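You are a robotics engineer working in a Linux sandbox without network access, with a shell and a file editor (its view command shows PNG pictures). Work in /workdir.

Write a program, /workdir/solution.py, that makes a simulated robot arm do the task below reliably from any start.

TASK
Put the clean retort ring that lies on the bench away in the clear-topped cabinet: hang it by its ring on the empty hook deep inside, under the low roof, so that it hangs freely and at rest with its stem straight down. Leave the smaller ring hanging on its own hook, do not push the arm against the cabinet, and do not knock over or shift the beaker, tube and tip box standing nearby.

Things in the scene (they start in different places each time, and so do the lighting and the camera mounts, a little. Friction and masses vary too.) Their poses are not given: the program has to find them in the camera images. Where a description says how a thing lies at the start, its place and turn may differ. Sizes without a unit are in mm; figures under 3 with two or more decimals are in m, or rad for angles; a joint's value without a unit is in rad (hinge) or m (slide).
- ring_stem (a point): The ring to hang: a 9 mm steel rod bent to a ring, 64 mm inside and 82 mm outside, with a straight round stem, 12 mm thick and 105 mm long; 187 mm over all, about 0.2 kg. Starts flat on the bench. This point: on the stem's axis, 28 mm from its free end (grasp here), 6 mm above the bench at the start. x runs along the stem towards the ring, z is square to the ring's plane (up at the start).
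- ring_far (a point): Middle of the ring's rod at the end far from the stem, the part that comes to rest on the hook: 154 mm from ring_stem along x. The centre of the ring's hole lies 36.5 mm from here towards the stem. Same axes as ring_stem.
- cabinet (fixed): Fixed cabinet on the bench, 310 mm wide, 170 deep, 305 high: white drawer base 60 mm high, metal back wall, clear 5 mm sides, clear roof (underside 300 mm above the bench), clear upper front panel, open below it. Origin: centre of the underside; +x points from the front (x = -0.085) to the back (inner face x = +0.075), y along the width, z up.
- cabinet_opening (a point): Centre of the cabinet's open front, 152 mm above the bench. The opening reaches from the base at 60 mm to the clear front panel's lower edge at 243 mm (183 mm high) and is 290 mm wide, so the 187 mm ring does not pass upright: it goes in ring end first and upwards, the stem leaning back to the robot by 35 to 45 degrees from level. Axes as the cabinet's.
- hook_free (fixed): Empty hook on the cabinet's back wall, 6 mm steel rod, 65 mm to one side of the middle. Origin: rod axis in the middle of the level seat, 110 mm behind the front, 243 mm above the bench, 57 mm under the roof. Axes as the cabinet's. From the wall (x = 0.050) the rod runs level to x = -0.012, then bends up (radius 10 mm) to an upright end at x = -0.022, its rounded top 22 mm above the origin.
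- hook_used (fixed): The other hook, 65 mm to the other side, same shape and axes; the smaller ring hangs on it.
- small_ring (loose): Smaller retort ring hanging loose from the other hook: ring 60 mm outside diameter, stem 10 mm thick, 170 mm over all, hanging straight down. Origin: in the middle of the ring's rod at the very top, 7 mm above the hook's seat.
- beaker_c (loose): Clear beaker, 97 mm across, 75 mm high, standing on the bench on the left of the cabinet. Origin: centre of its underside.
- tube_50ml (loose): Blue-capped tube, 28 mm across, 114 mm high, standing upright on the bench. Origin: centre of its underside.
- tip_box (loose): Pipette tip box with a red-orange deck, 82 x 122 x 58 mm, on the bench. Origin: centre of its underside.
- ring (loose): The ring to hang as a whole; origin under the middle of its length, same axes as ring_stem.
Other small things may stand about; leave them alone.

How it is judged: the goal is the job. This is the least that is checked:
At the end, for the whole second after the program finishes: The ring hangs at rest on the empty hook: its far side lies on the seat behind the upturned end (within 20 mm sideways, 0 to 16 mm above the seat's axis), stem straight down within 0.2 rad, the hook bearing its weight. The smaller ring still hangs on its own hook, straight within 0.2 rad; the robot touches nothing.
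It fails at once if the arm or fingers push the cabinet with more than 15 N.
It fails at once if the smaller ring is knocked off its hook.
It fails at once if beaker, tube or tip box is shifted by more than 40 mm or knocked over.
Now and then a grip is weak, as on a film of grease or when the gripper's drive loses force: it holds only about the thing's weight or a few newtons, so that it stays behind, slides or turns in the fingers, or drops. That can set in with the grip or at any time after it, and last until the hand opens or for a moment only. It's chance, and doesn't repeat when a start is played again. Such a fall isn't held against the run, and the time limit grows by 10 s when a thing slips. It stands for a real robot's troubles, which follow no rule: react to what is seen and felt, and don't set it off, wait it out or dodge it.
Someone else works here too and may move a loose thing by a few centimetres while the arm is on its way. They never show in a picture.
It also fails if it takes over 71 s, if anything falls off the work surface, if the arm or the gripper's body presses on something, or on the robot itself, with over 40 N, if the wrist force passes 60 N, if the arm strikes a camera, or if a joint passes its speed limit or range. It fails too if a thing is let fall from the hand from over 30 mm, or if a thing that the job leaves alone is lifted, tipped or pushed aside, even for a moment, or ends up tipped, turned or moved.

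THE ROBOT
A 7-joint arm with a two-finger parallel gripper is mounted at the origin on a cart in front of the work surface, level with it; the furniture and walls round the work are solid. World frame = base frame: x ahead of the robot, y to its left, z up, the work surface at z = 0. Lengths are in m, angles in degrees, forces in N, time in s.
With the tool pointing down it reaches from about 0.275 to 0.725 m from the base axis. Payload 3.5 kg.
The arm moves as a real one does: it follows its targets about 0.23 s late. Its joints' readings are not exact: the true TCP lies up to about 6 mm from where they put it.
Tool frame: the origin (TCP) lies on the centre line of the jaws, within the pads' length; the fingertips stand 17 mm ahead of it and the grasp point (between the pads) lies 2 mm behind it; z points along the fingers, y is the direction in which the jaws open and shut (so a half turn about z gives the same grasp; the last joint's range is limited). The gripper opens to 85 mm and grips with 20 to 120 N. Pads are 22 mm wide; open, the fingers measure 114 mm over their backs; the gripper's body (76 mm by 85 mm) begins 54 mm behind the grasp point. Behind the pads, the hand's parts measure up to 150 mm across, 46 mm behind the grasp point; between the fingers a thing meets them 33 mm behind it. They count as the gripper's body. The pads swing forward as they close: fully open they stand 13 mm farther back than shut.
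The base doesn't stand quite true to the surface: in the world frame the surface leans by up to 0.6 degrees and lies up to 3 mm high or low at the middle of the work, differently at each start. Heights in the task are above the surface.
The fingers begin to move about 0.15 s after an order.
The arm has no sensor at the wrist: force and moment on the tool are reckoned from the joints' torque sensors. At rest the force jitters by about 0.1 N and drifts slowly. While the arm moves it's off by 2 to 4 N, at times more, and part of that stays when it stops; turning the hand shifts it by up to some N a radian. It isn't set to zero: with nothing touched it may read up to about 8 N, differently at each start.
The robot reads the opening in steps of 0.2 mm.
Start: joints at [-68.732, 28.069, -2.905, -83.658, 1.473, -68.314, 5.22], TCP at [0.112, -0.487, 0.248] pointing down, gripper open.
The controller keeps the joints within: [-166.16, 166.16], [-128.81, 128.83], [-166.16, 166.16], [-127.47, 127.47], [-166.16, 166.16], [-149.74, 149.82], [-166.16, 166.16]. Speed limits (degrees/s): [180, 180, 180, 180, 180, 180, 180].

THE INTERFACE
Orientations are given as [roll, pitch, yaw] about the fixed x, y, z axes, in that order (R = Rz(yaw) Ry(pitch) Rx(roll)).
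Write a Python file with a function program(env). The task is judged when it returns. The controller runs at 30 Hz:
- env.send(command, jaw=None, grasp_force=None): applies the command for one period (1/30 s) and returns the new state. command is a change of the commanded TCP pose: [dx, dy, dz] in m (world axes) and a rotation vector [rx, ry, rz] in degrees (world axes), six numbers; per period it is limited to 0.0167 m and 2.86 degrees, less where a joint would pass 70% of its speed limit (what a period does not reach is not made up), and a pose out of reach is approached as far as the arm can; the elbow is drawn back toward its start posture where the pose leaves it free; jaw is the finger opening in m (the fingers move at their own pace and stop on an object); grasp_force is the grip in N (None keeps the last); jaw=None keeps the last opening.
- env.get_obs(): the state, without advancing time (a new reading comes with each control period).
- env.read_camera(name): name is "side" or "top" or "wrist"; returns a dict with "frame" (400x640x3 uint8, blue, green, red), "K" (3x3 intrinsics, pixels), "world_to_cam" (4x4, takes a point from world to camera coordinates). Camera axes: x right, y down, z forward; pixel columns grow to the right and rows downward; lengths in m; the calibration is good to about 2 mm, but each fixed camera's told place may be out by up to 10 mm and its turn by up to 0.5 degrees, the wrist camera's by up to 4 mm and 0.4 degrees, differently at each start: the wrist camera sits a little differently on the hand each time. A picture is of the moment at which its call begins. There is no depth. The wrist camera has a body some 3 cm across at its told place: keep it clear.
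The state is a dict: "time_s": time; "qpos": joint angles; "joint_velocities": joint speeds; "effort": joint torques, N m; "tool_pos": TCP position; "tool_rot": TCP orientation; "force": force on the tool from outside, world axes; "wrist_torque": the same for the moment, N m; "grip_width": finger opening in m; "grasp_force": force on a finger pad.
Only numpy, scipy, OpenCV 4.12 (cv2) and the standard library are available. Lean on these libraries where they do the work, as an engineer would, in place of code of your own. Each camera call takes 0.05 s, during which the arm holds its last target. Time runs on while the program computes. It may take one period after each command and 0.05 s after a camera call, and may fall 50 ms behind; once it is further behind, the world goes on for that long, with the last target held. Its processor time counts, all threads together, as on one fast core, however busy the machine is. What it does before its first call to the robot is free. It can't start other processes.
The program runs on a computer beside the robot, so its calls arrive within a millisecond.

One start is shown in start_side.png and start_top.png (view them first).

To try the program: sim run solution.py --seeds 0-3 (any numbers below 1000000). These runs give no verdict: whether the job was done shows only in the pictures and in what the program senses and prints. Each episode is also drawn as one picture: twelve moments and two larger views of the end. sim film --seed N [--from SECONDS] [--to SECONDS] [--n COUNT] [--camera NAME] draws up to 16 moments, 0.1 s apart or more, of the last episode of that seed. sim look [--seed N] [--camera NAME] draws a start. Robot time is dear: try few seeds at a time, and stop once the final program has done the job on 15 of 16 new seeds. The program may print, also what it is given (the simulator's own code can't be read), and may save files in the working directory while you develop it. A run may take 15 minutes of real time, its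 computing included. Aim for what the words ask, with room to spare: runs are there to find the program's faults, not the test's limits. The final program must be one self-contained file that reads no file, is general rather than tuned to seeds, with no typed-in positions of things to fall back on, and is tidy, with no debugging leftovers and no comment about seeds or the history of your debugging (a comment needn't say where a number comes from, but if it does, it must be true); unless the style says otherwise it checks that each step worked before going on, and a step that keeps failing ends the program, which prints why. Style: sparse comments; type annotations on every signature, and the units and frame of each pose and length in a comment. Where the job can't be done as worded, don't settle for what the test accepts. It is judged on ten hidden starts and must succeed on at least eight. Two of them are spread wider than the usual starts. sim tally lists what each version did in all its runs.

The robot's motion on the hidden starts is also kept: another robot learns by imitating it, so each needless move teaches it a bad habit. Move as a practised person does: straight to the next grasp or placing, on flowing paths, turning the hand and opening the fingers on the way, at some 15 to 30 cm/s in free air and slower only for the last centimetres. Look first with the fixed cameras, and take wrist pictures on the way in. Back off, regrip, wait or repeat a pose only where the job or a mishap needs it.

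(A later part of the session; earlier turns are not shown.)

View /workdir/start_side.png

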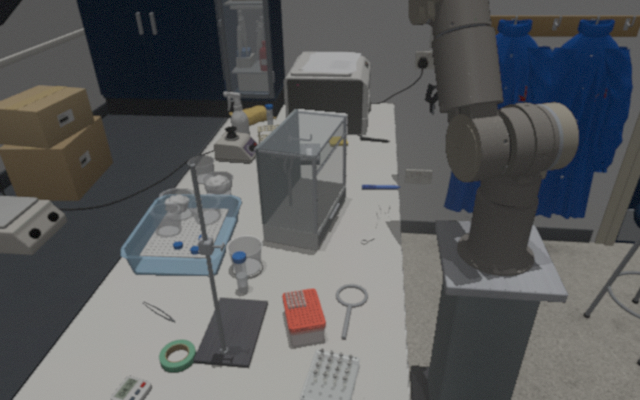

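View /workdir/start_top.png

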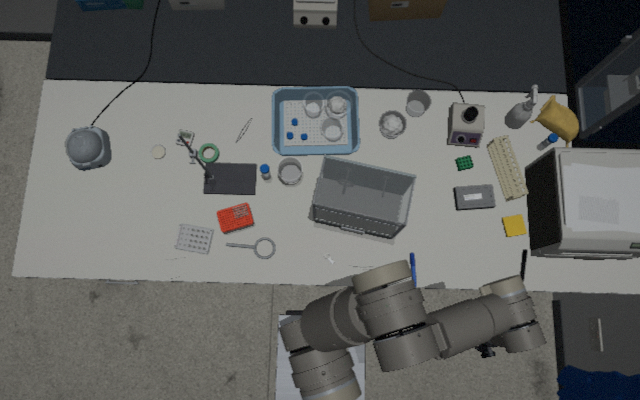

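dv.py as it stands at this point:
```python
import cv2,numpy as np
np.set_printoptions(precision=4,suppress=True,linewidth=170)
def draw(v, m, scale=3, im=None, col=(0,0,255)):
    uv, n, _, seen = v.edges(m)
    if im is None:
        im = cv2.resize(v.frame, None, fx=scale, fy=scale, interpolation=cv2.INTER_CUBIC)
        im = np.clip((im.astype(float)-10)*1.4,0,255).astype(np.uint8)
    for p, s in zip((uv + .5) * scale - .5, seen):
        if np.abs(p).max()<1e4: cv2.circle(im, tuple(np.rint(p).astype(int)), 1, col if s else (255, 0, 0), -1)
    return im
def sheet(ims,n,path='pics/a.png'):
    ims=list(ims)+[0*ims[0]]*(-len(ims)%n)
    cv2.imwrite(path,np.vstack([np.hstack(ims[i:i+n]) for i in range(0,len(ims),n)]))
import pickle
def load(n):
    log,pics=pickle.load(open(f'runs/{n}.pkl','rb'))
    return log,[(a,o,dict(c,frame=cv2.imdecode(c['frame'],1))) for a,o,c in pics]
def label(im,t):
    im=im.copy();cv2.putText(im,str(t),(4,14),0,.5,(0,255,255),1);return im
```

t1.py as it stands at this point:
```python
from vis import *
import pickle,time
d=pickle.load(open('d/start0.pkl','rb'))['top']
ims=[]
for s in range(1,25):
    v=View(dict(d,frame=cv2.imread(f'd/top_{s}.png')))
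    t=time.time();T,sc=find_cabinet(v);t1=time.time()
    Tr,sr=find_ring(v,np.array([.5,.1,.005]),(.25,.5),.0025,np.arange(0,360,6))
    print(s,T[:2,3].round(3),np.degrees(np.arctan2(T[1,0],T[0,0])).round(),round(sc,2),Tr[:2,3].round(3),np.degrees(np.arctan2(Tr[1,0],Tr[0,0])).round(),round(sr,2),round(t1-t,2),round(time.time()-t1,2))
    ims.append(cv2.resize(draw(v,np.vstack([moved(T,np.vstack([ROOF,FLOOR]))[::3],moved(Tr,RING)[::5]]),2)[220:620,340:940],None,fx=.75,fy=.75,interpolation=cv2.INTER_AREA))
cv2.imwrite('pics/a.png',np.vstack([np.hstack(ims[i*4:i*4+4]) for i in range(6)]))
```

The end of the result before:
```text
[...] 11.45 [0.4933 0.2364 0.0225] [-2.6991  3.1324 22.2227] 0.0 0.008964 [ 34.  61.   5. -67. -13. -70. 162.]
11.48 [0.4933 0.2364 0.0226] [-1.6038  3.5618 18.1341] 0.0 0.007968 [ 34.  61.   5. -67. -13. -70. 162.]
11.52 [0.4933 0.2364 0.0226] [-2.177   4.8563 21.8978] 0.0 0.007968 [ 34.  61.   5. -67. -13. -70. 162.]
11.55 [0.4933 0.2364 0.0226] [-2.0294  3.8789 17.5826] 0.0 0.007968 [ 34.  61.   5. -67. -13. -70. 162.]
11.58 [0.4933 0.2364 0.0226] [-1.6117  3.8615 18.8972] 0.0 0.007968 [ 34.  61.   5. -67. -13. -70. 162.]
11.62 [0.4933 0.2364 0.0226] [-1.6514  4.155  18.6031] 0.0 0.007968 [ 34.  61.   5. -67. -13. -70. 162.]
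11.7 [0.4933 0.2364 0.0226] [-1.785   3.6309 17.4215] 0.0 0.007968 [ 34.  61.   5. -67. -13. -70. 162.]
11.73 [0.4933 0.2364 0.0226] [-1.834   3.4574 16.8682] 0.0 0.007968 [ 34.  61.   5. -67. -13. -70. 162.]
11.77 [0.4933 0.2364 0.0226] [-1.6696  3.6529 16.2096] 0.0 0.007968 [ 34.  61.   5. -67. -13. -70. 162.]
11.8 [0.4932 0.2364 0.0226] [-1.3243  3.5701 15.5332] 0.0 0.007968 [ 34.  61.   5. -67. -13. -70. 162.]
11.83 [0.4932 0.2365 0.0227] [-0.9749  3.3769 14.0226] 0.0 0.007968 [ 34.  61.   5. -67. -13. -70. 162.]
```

```bash
cd /workdir && python3 - <<'E'
from dv import *
log,pics=load(6)
print([(i,a,round(o['time_s'],1)) for i,(a,o,c) in enumerate(pics[:30])])
ims=[label(pics[i][2]['frame'],round(pics[i][1]['time_s'],1)) for i in (0,1,6,8,9,10,11,12)]
sheet(ims,2)
E
```

View /workdir/pics/a.png

```text
[(0, 'top', 0.0), (1, 'side', 0.1), (2, 'wrist', 2.5), (3, 'wrist', 2.7), (4, 'wrist', 2.9), (5, 'wrist', 4.2), (6, 'wrist', 4.6), (7, 'wrist', 4.9), (8, 'wrist', 5.3), (9, 'wrist', 5.6), (10, 'wrist', 8.9), (11, 'wrist', 9.3), (12, 'wrist', 9.7), (13, 'wrist', 10.0), (14, 'wrist', 11.6), (15, 'wrist', 12.4), (16, 'wrist', 13.1), (17, 'wrist', 13.8), (18, 'wrist', 14.5), (19, 'wrist', 15.2), (20, 'wrist', 15.9), (21, 'wrist', 19.9), (22, 'wrist', 20.0), (23, 'wrist', 20.2), (24, 'wrist', 20.3), (25, 'wrist', 20.5), (26, 'wrist', 20.6), (27, 'wrist', 20.8), (28, 'wrist', 20.9), (29, 'wrist', 21.1)]
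```

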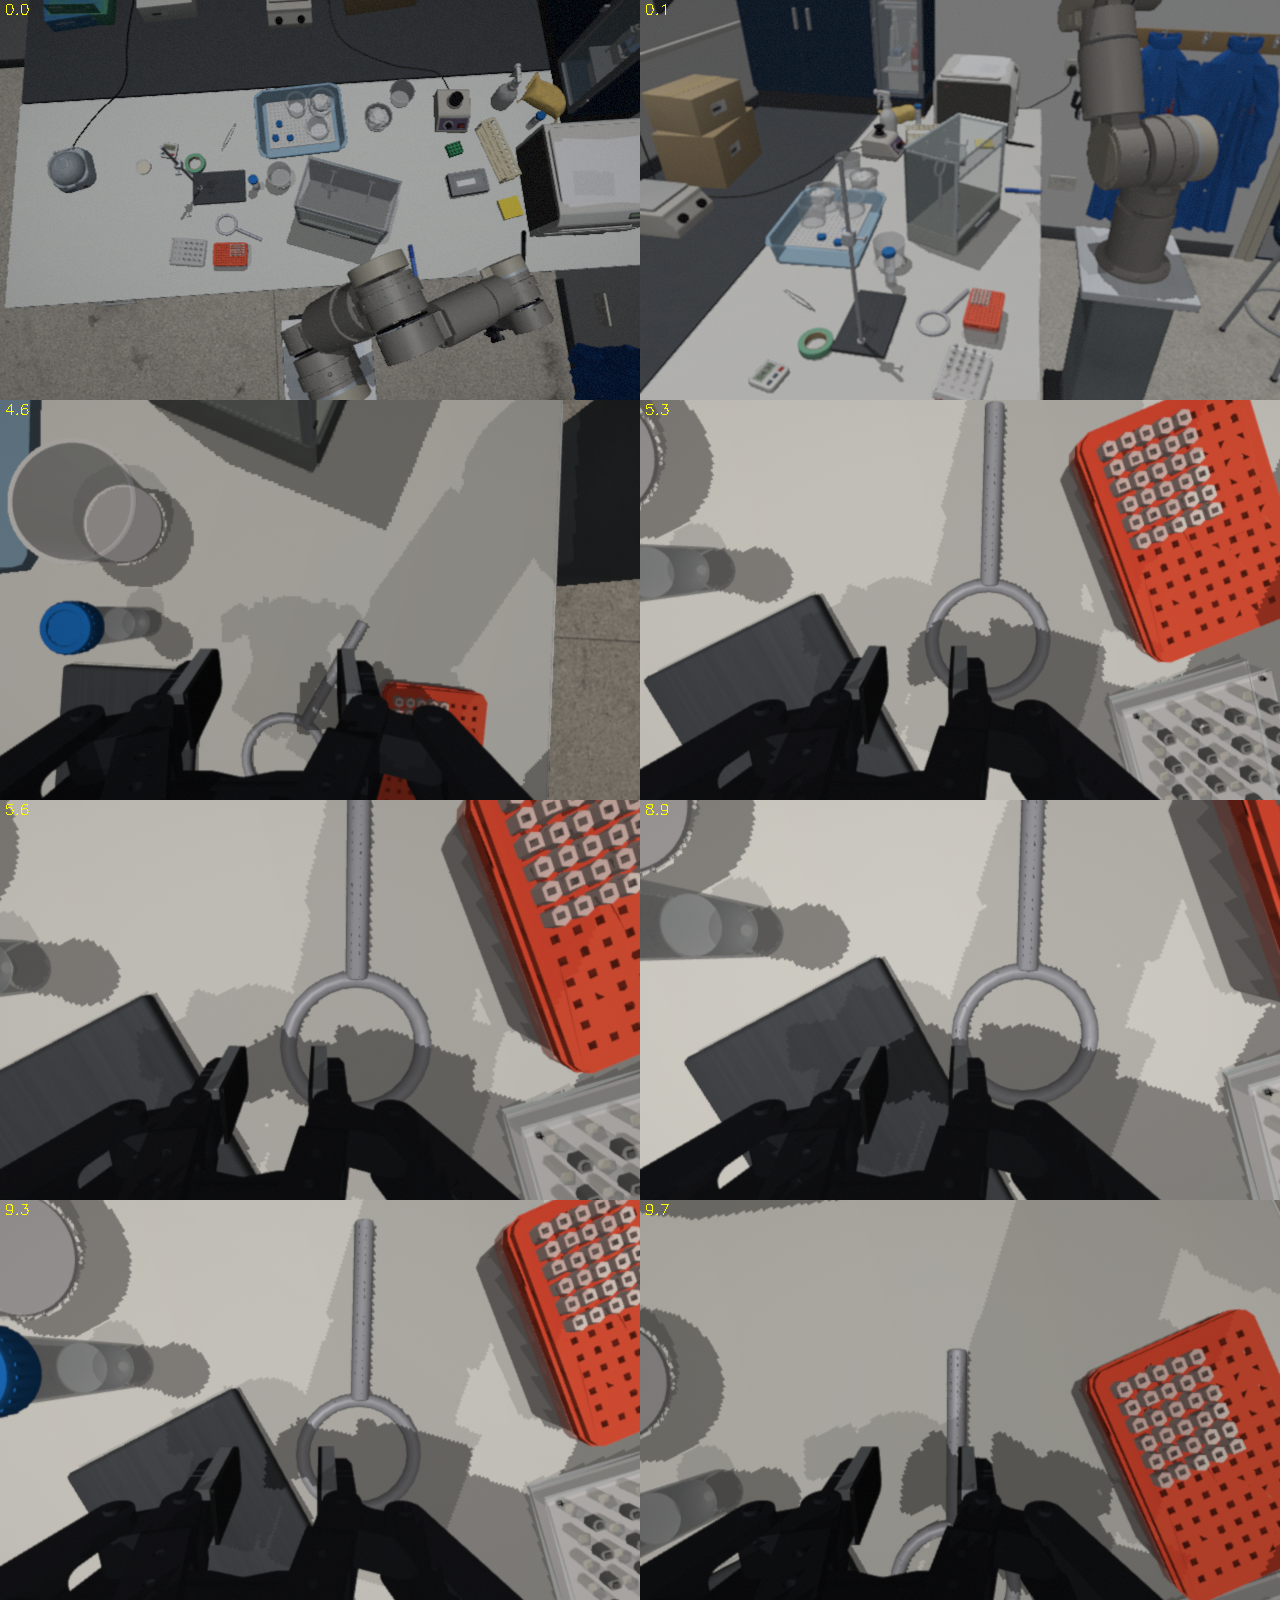

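```bash
cd /workdir && python3 - <<'E'
from dv import *
ims=[]
for s in (1,2,3,7,13,14,25,28,55,76,80,106,125,38,112,20):
    im=cv2.imread(f'd/top_{s}.png'); 
    h,w=im.shape[:2]
    im=cv2.resize(im[int(h*.22):int(h*.8),int(w*.15):int(w*.72)],(450,290),interpolation=cv2.INTER_AREA)
    ims.append(label(im,s))
print(h,w)
sheet(ims,4)
E
sed -n 1,200p fake.py
```

View /workdir/pics/a.png

```text
400 640
# kinematic stand-in: my own model of the controller, true poses instead of vision
import lib,pickle,sys,time,io,contextlib
from lib import *
import kin
K=np.array([0.001,.019,.0227,.033,.005,-.005,0.002])
class Env:
    def __init__(s):
        s.q=kin.HOME.copy();s.st=np.tile(s.q,(3,1));s.t=0;s.w=.085;s.log=[];s.lost=0;s.floor=None;s.tag=''
    def get_obs(s):
        p,r,_=kin.fk(s.st[-1]);return dict(time_s=s.t,tool_pos=p,tool_rot=Rotation.from_matrix(r).as_euler('xyz',degrees=True),qpos=np.degrees(s.st[-1]),grip_width=s.w,grasp_force=0,force=np.zeros(3))
    def adv(s,dt):
        for _ in range(round(dt*300)):s.st+=(np.vstack([s.q,s.st[:-1]])-s.st)/24
        s.t+=dt
    def send(s,c,jaw=None,grasp_force=None):
        c=np.array(c);c[:3]*=min(1,.0167/(np.linalg.norm(c[:3])+1e-12));c[3:]*=min(1,2.86/(np.linalg.norm(c[3:])+1e-12))
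        q=s.q.copy();p,r,_=kin.fk(q);p=p+c[:3];r=Rotation.from_rotvec(c[3:],degrees=True).as_matrix()@r;L=kin.LIM
        for it in range(3):
            a,b,J=kin.fk(q);e=np.r_[p-a,Rotation.from_matrix(r@b.T).as_rotvec()];free=np.ones(7)
            for k in range(3):
                Jf=J*free;Jp=Jf.T@np.linalg.inv(Jf@Jf.T+1e-5*np.eye(6))
                fix=(1-free)*(np.clip(q+d,-L,L)-q) if k else np.zeros(7)
                d=fix+Jp@(e-J@fix)
                if it==0:d=d+(np.diag(free)-Jp@Jf)@(K*(kin.HOME-q))
                bad=np.abs(q+d)>L+1e-9
                if not bad.any():break
                free[bad]=0
            q=np.clip(q+d,-L,L)
        m=np.abs(q-s.q).max()/np.radians(4.2)
        s.q=s.q+(q-s.q)/max(m,1);s.lost+=np.linalg.norm(kin.fk(s.q)[0]-p);s.adv(1/30)
        s.w+=np.clip(max(jaw,.0075)-s.w,-.005,.005);s.log.append((s.t,s.st[-1].copy(),s.w,s.tag));return s.get_obs()
class J(Job):
    def shoot(s):s.env.adv(.05);return None
    def wrist_view(s,x):return None
    def survey(s):s.cabinet,s.ring,s.neighbours=s.scene
    def measure_cabinet(s,shots):
        [s.arm.coast() for _ in range(3)]
        s.lean=float(np.interp(np.linalg.norm(apply(s.cabinet,(0,s.hook_y,0))[:2]),(0.55,0.61),(19,14)));return True
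    def grip(s,g):
        s.arm.follow(paced(np.linspace(s.arm.state,g.state(s.ring,s.arm.state[3]),5),.015));s.arm.jaw=0;s.arm.wait(.5);s.held=g.held();s.g.append(g);s.env.tag='held' if g.hangs else '';return True
    def slipped(s,due=False):return False
    def carry_in(s):r=Job.carry_in(s);s.env.tag='seat';return r
    def seat(s):
        s.arm.feel=lambda *a:(s.arm.follow(paced(np.linspace(s.arm.state,shifted(s.arm.state,(0,0,-.008)),5),.016)),s.arm.state)[1];return Job.seat(s)
    def release(s):
        arm=s.arm;s.env.tag='';back=shifted(arm.state,-0.035*s.cabinet[:3,0]+0.01*UP)+(0,0,0,0,5);arm.follow(paced(np.linspace(arm.state,back,8),0.1));arm.wait(3);return True
lib.track_ring=lambda v,r:r
PB=np.array([(x,y,z) for x in (-.038,.038) for y in (-.04,.04) for z in np.linspace(-.056,-.15,30)]+[(.02,0,z) for z in np.linspace(-.056,-.02,5)])
def run(k):
    cab,ring,B=pickle.load(open('d/survey.pkl','rb'))[k]
    if k in (15,24,82,114,103):return
    e=Env();j=J(e);j.scene=cab,ring,B;j.hook_y=.065*(-1)**k;j.g=[]
    try:
        with contextlib.redirect_stdout(io.StringIO()):j.run()
    except Failure as f:return f'{k} FAIL {f}'
    Q=np.degrees([l[1] for l in e.log]);hg=rg=pg=sg=tg=fg=rf=9;iv=np.linalg.inv(cab);pitch=0;ent=None
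    for t,q,w,tag in e.log:
        p,r,_=kin.fk(q);T=np.eye(4);T[:3,:3]=r;T[:3,3]=p;H=hand_spheres(w);x=iv@T
        far=apply(x@j.held,FAR);inside=(tag and far[0]>-.125 and abs(far[1]-j.hook_y)<.03) or t>e.t-4
        if not inside:
            hg=min(hg,min((b.distance(apply(T,H[:,:3]))-H[:,3]).min() for b in j.blocks))
            if tag and p[2]>.06:rg=min(rg,ring_room(T@j.held,j.blocks))
        else:
            P=apply(x,PB);pg=min(pg,np.hypot(np.maximum(-.085-P[:,0],0),np.maximum(.243-P[:,2],0)).min())
            if tag:
                P=apply(x@j.held,np.linspace((-.028,0,0),FAR,60));sg=min(sg,np.hypot(np.maximum(np.abs(-.081-P[:,0])-.004,0),np.maximum(.243-P[:,2],0)).min()-.006)
                if tag=='held':tg=min(tg,np.hypot(far[0]-.003,far[2]-.262)-.0075);rf=min(rf,.2955-far[2])
                pitch=np.degrees(np.arcsin((x@j.held)[2,0]))
                if ent is None and far[0]>-.085:ent=pitch
    g=j.g[-1]
    return f'{k:3d} r {np.hypot(*cab[:2,3]):.3f} rel {yaw_of(cab)-np.degrees(np.arctan2(cab[1,3],cab[0,3])):3.0f} T {e.t:4.1f} lost {e.lost*1e3:3.0f} q2 {Q[:,1].min():4.0f} {Q[:,1].max():3.0f} q3 {Q[:,2].min():4.0f} {Q[:,2].max():3.0f} q4 {Q[:,3].min():4.0f} q5 {Q[:,4].min():4.0f} {Q[:,4].max():3.0f} q7 {Q[:,6].min():4.0f} {Q[:,6].max():3.0f} | hand {hg*1e3:3.0f} ring {rg*1e3:3.0f} panel {pg*1e3:2.0f} stem {sg*1e3:2.0f} tip {tg*1e3:2.0f} roof {rf*1e3:2.0f} pitch {ent:2.0f} {pitch:2.0f} lean {g.lean:.0f} {g.aside} {"SLIDE"*(len(j.g)>1)}'
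if __name__=='__main__':
    from multiprocessing import Pool
    for r in Pool(4).map(run,range(int(sys.argv[1]),int(sys.argv[2]))):
        if r:print(r)
```

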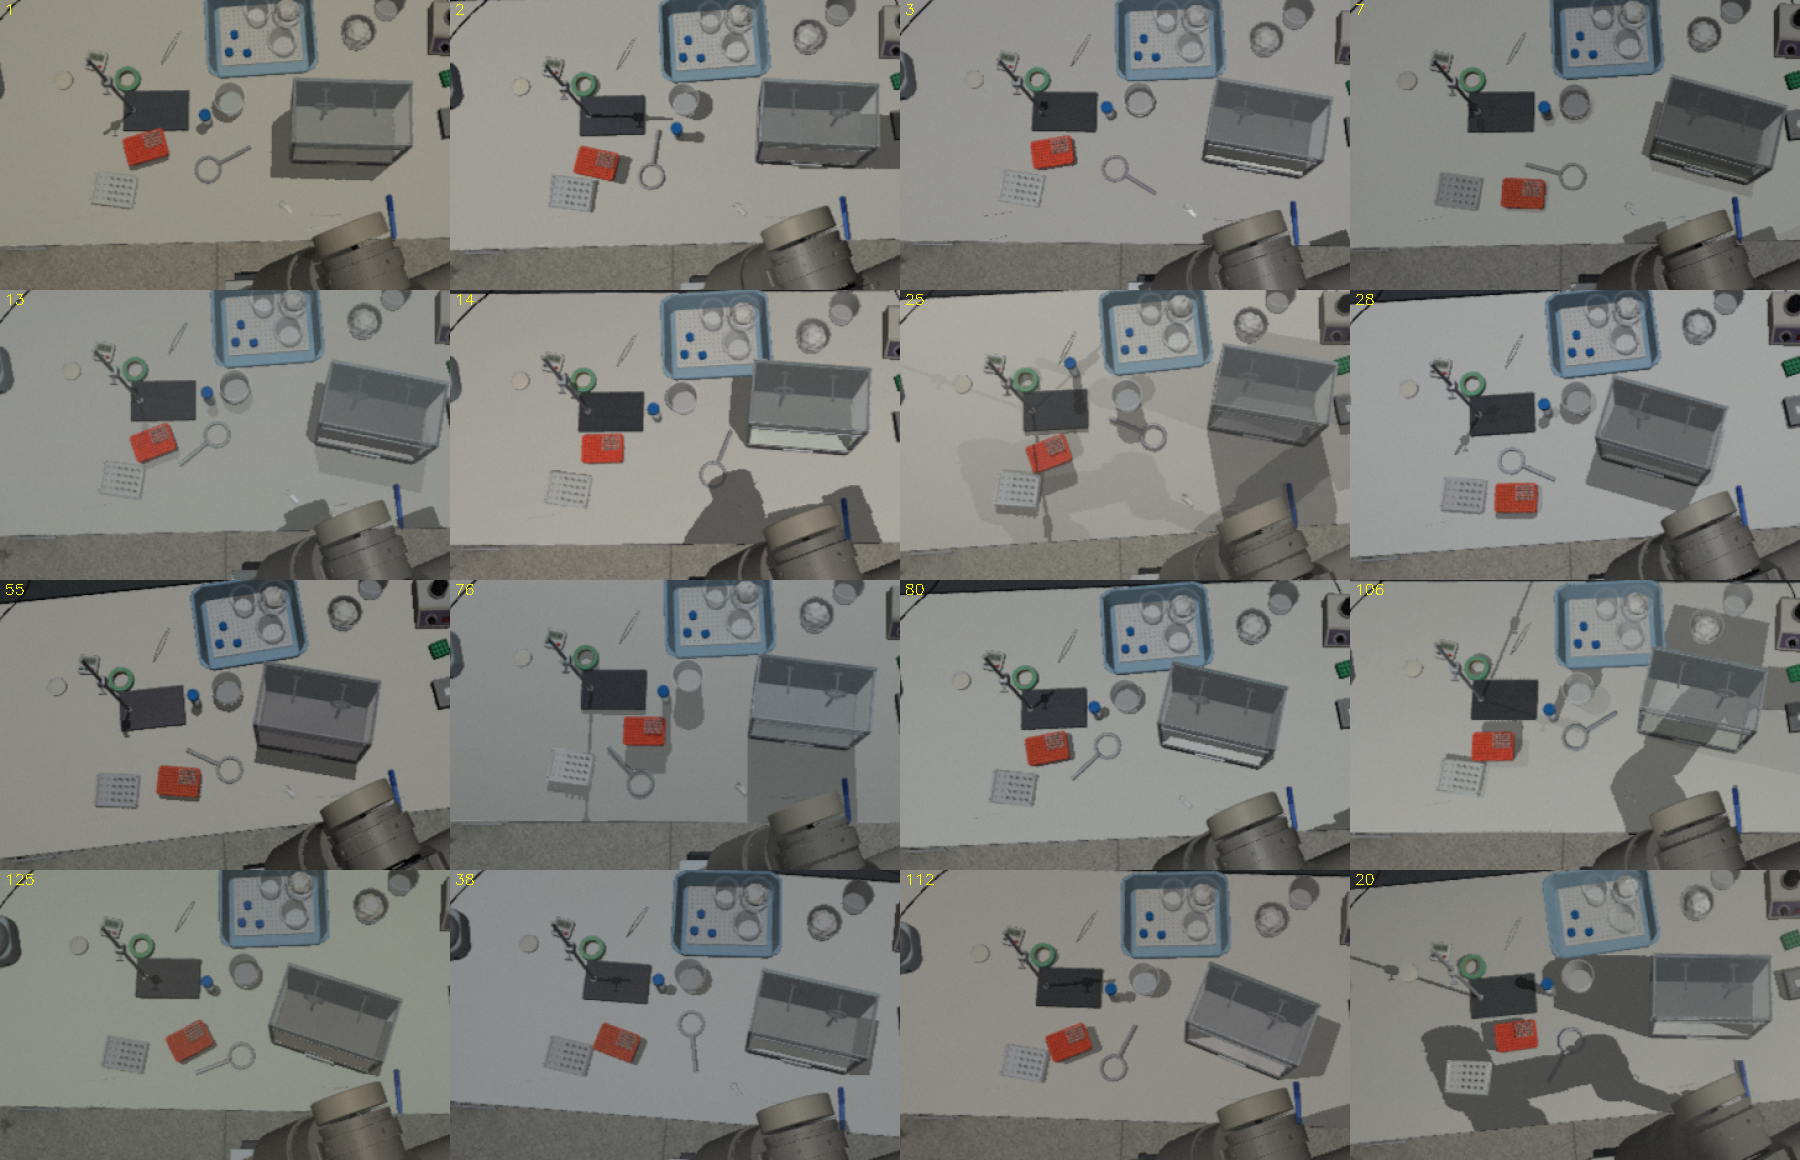

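```bash
cd /workdir && grep -l survey.pkl *.py; ls *.py d | head -60; cat $(grep -l "survey.pkl','wb" *.py); python3 - <<'E'
from dv import *
import lib
log,pics=load(6)
top=pics[0][2]; side=pics[1][2]
im=cv2.resize(top['frame'][130:280,150:310],None,fx=6,fy=6,interpolation=cv2.INTER_CUBIC)
im2=cv2.resize(side['frame'][130:400,140:400],(867,900),interpolation=cv2.INTER_CUBIC)
cv2.imwrite('pics/a.png',np.hstack([im,im2]))
print(top['K'],np.linalg.inv(top['world_to_cam']),np.linalg.inv(side['world_to_cam']))
E
```

View /workdir/pics/a.png

```text
fake.py
t7.py
t8.py
cabfit0.py
cabs.py
dev.py
dv.py
fake.py
fitkin.py
ikid.py
ikid2.py
ikid3.py
ikid4.py
ikid5.py
ikid6.py
ikid7.py
kin.py
lagfit.py
lib.py
part1.py
part2.py
part3.py
probe.py
probe2.py
probe3.py
rec.py
salv.py
solution.py
stat1.py
stat2.py
t1.py
t10.py
t11.py
t12.py
t2.py
t3.py
t4.py
t5.py
t6.py
t7.py
t8.py
t9.py
v.py
vis.py

d:
look0.pkl
look1.pkl
look2.pkl
look3.pkl
look4.pkl
look5.pkl
look6.pkl
look7.pkl
p2.pkl
start0.pkl
survey.pkl
top_1.png
top_10.png
top_100.png
top_101.png
top_102.png
top_103.png
from lib import *
from dv import *
import pickle,time
d=pickle.load(open('d/start0.pkl','rb'))['top']
ims=[];out={}
for s in range(1,131):
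    v=View(cv2.imread(f'd/top_{s}.png'),d['K'],d['world_to_cam'])
    t=time.process_time();T=find_cabinet(v);t1=time.process_time()
    c=sorted(ring_candidates(v,.006),key=lambda f:-f[0]);Tr=c[0][1];t2=time.process_time();B=find_neighbours(v,Tr)
    if s<2 or c[0][0]<.45 or c[1][0]>.3 or len(B)!=3:print(s,len(B),np.round([c[0][0],c[1][0]],2),np.round([t1-t,t2-t1,time.process_time()-t2],2))
    out[s]=(T,Tr,B)
    M=[moved(T,ROOF)[::4],moved(Tr,RING)[::5]]
    for b in B:
        M.append(moved(b.T,circle((0,0,b.height),b.radius,16)) if b.radius else moved(b.T,np.vstack([line((x*b.half[0],-b.half[1],b.height),(x*b.half[0],b.half[1],b.height),5) for x in (-1,1)])))
    ims.append(cv2.resize(draw(v,np.vstack(M),2,col=(0,255,0))[260:580,400:880],None,fx=.62,fy=.62,interpolation=cv2.INTER_AREA))
pickle.dump(out,open('d/survey.pkl','wb'))
sheet(ims[:66],6);sheet(ims[66:],6,'pics/b.png')
[[482.3531   0.     319.0835]
 [  0.     482.3531 205.7381]
 [  0.       0.       1.    ]] [[-0.0604 -0.9715  0.2291  0.141 ]
 [-0.9981  0.0608 -0.0053  0.0164]
 [-0.0088 -0.229  -0.9734  1.7859]
 [ 0.      0.      0.      1.    ]] [[-0.9869 -0.0927  0.1319  0.3408]
 [-0.1607  0.5    -0.851   1.1633]
 [ 0.013  -0.8611 -0.5084  0.8336]
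 [ 0.      0.      0.      1.    ]]
```

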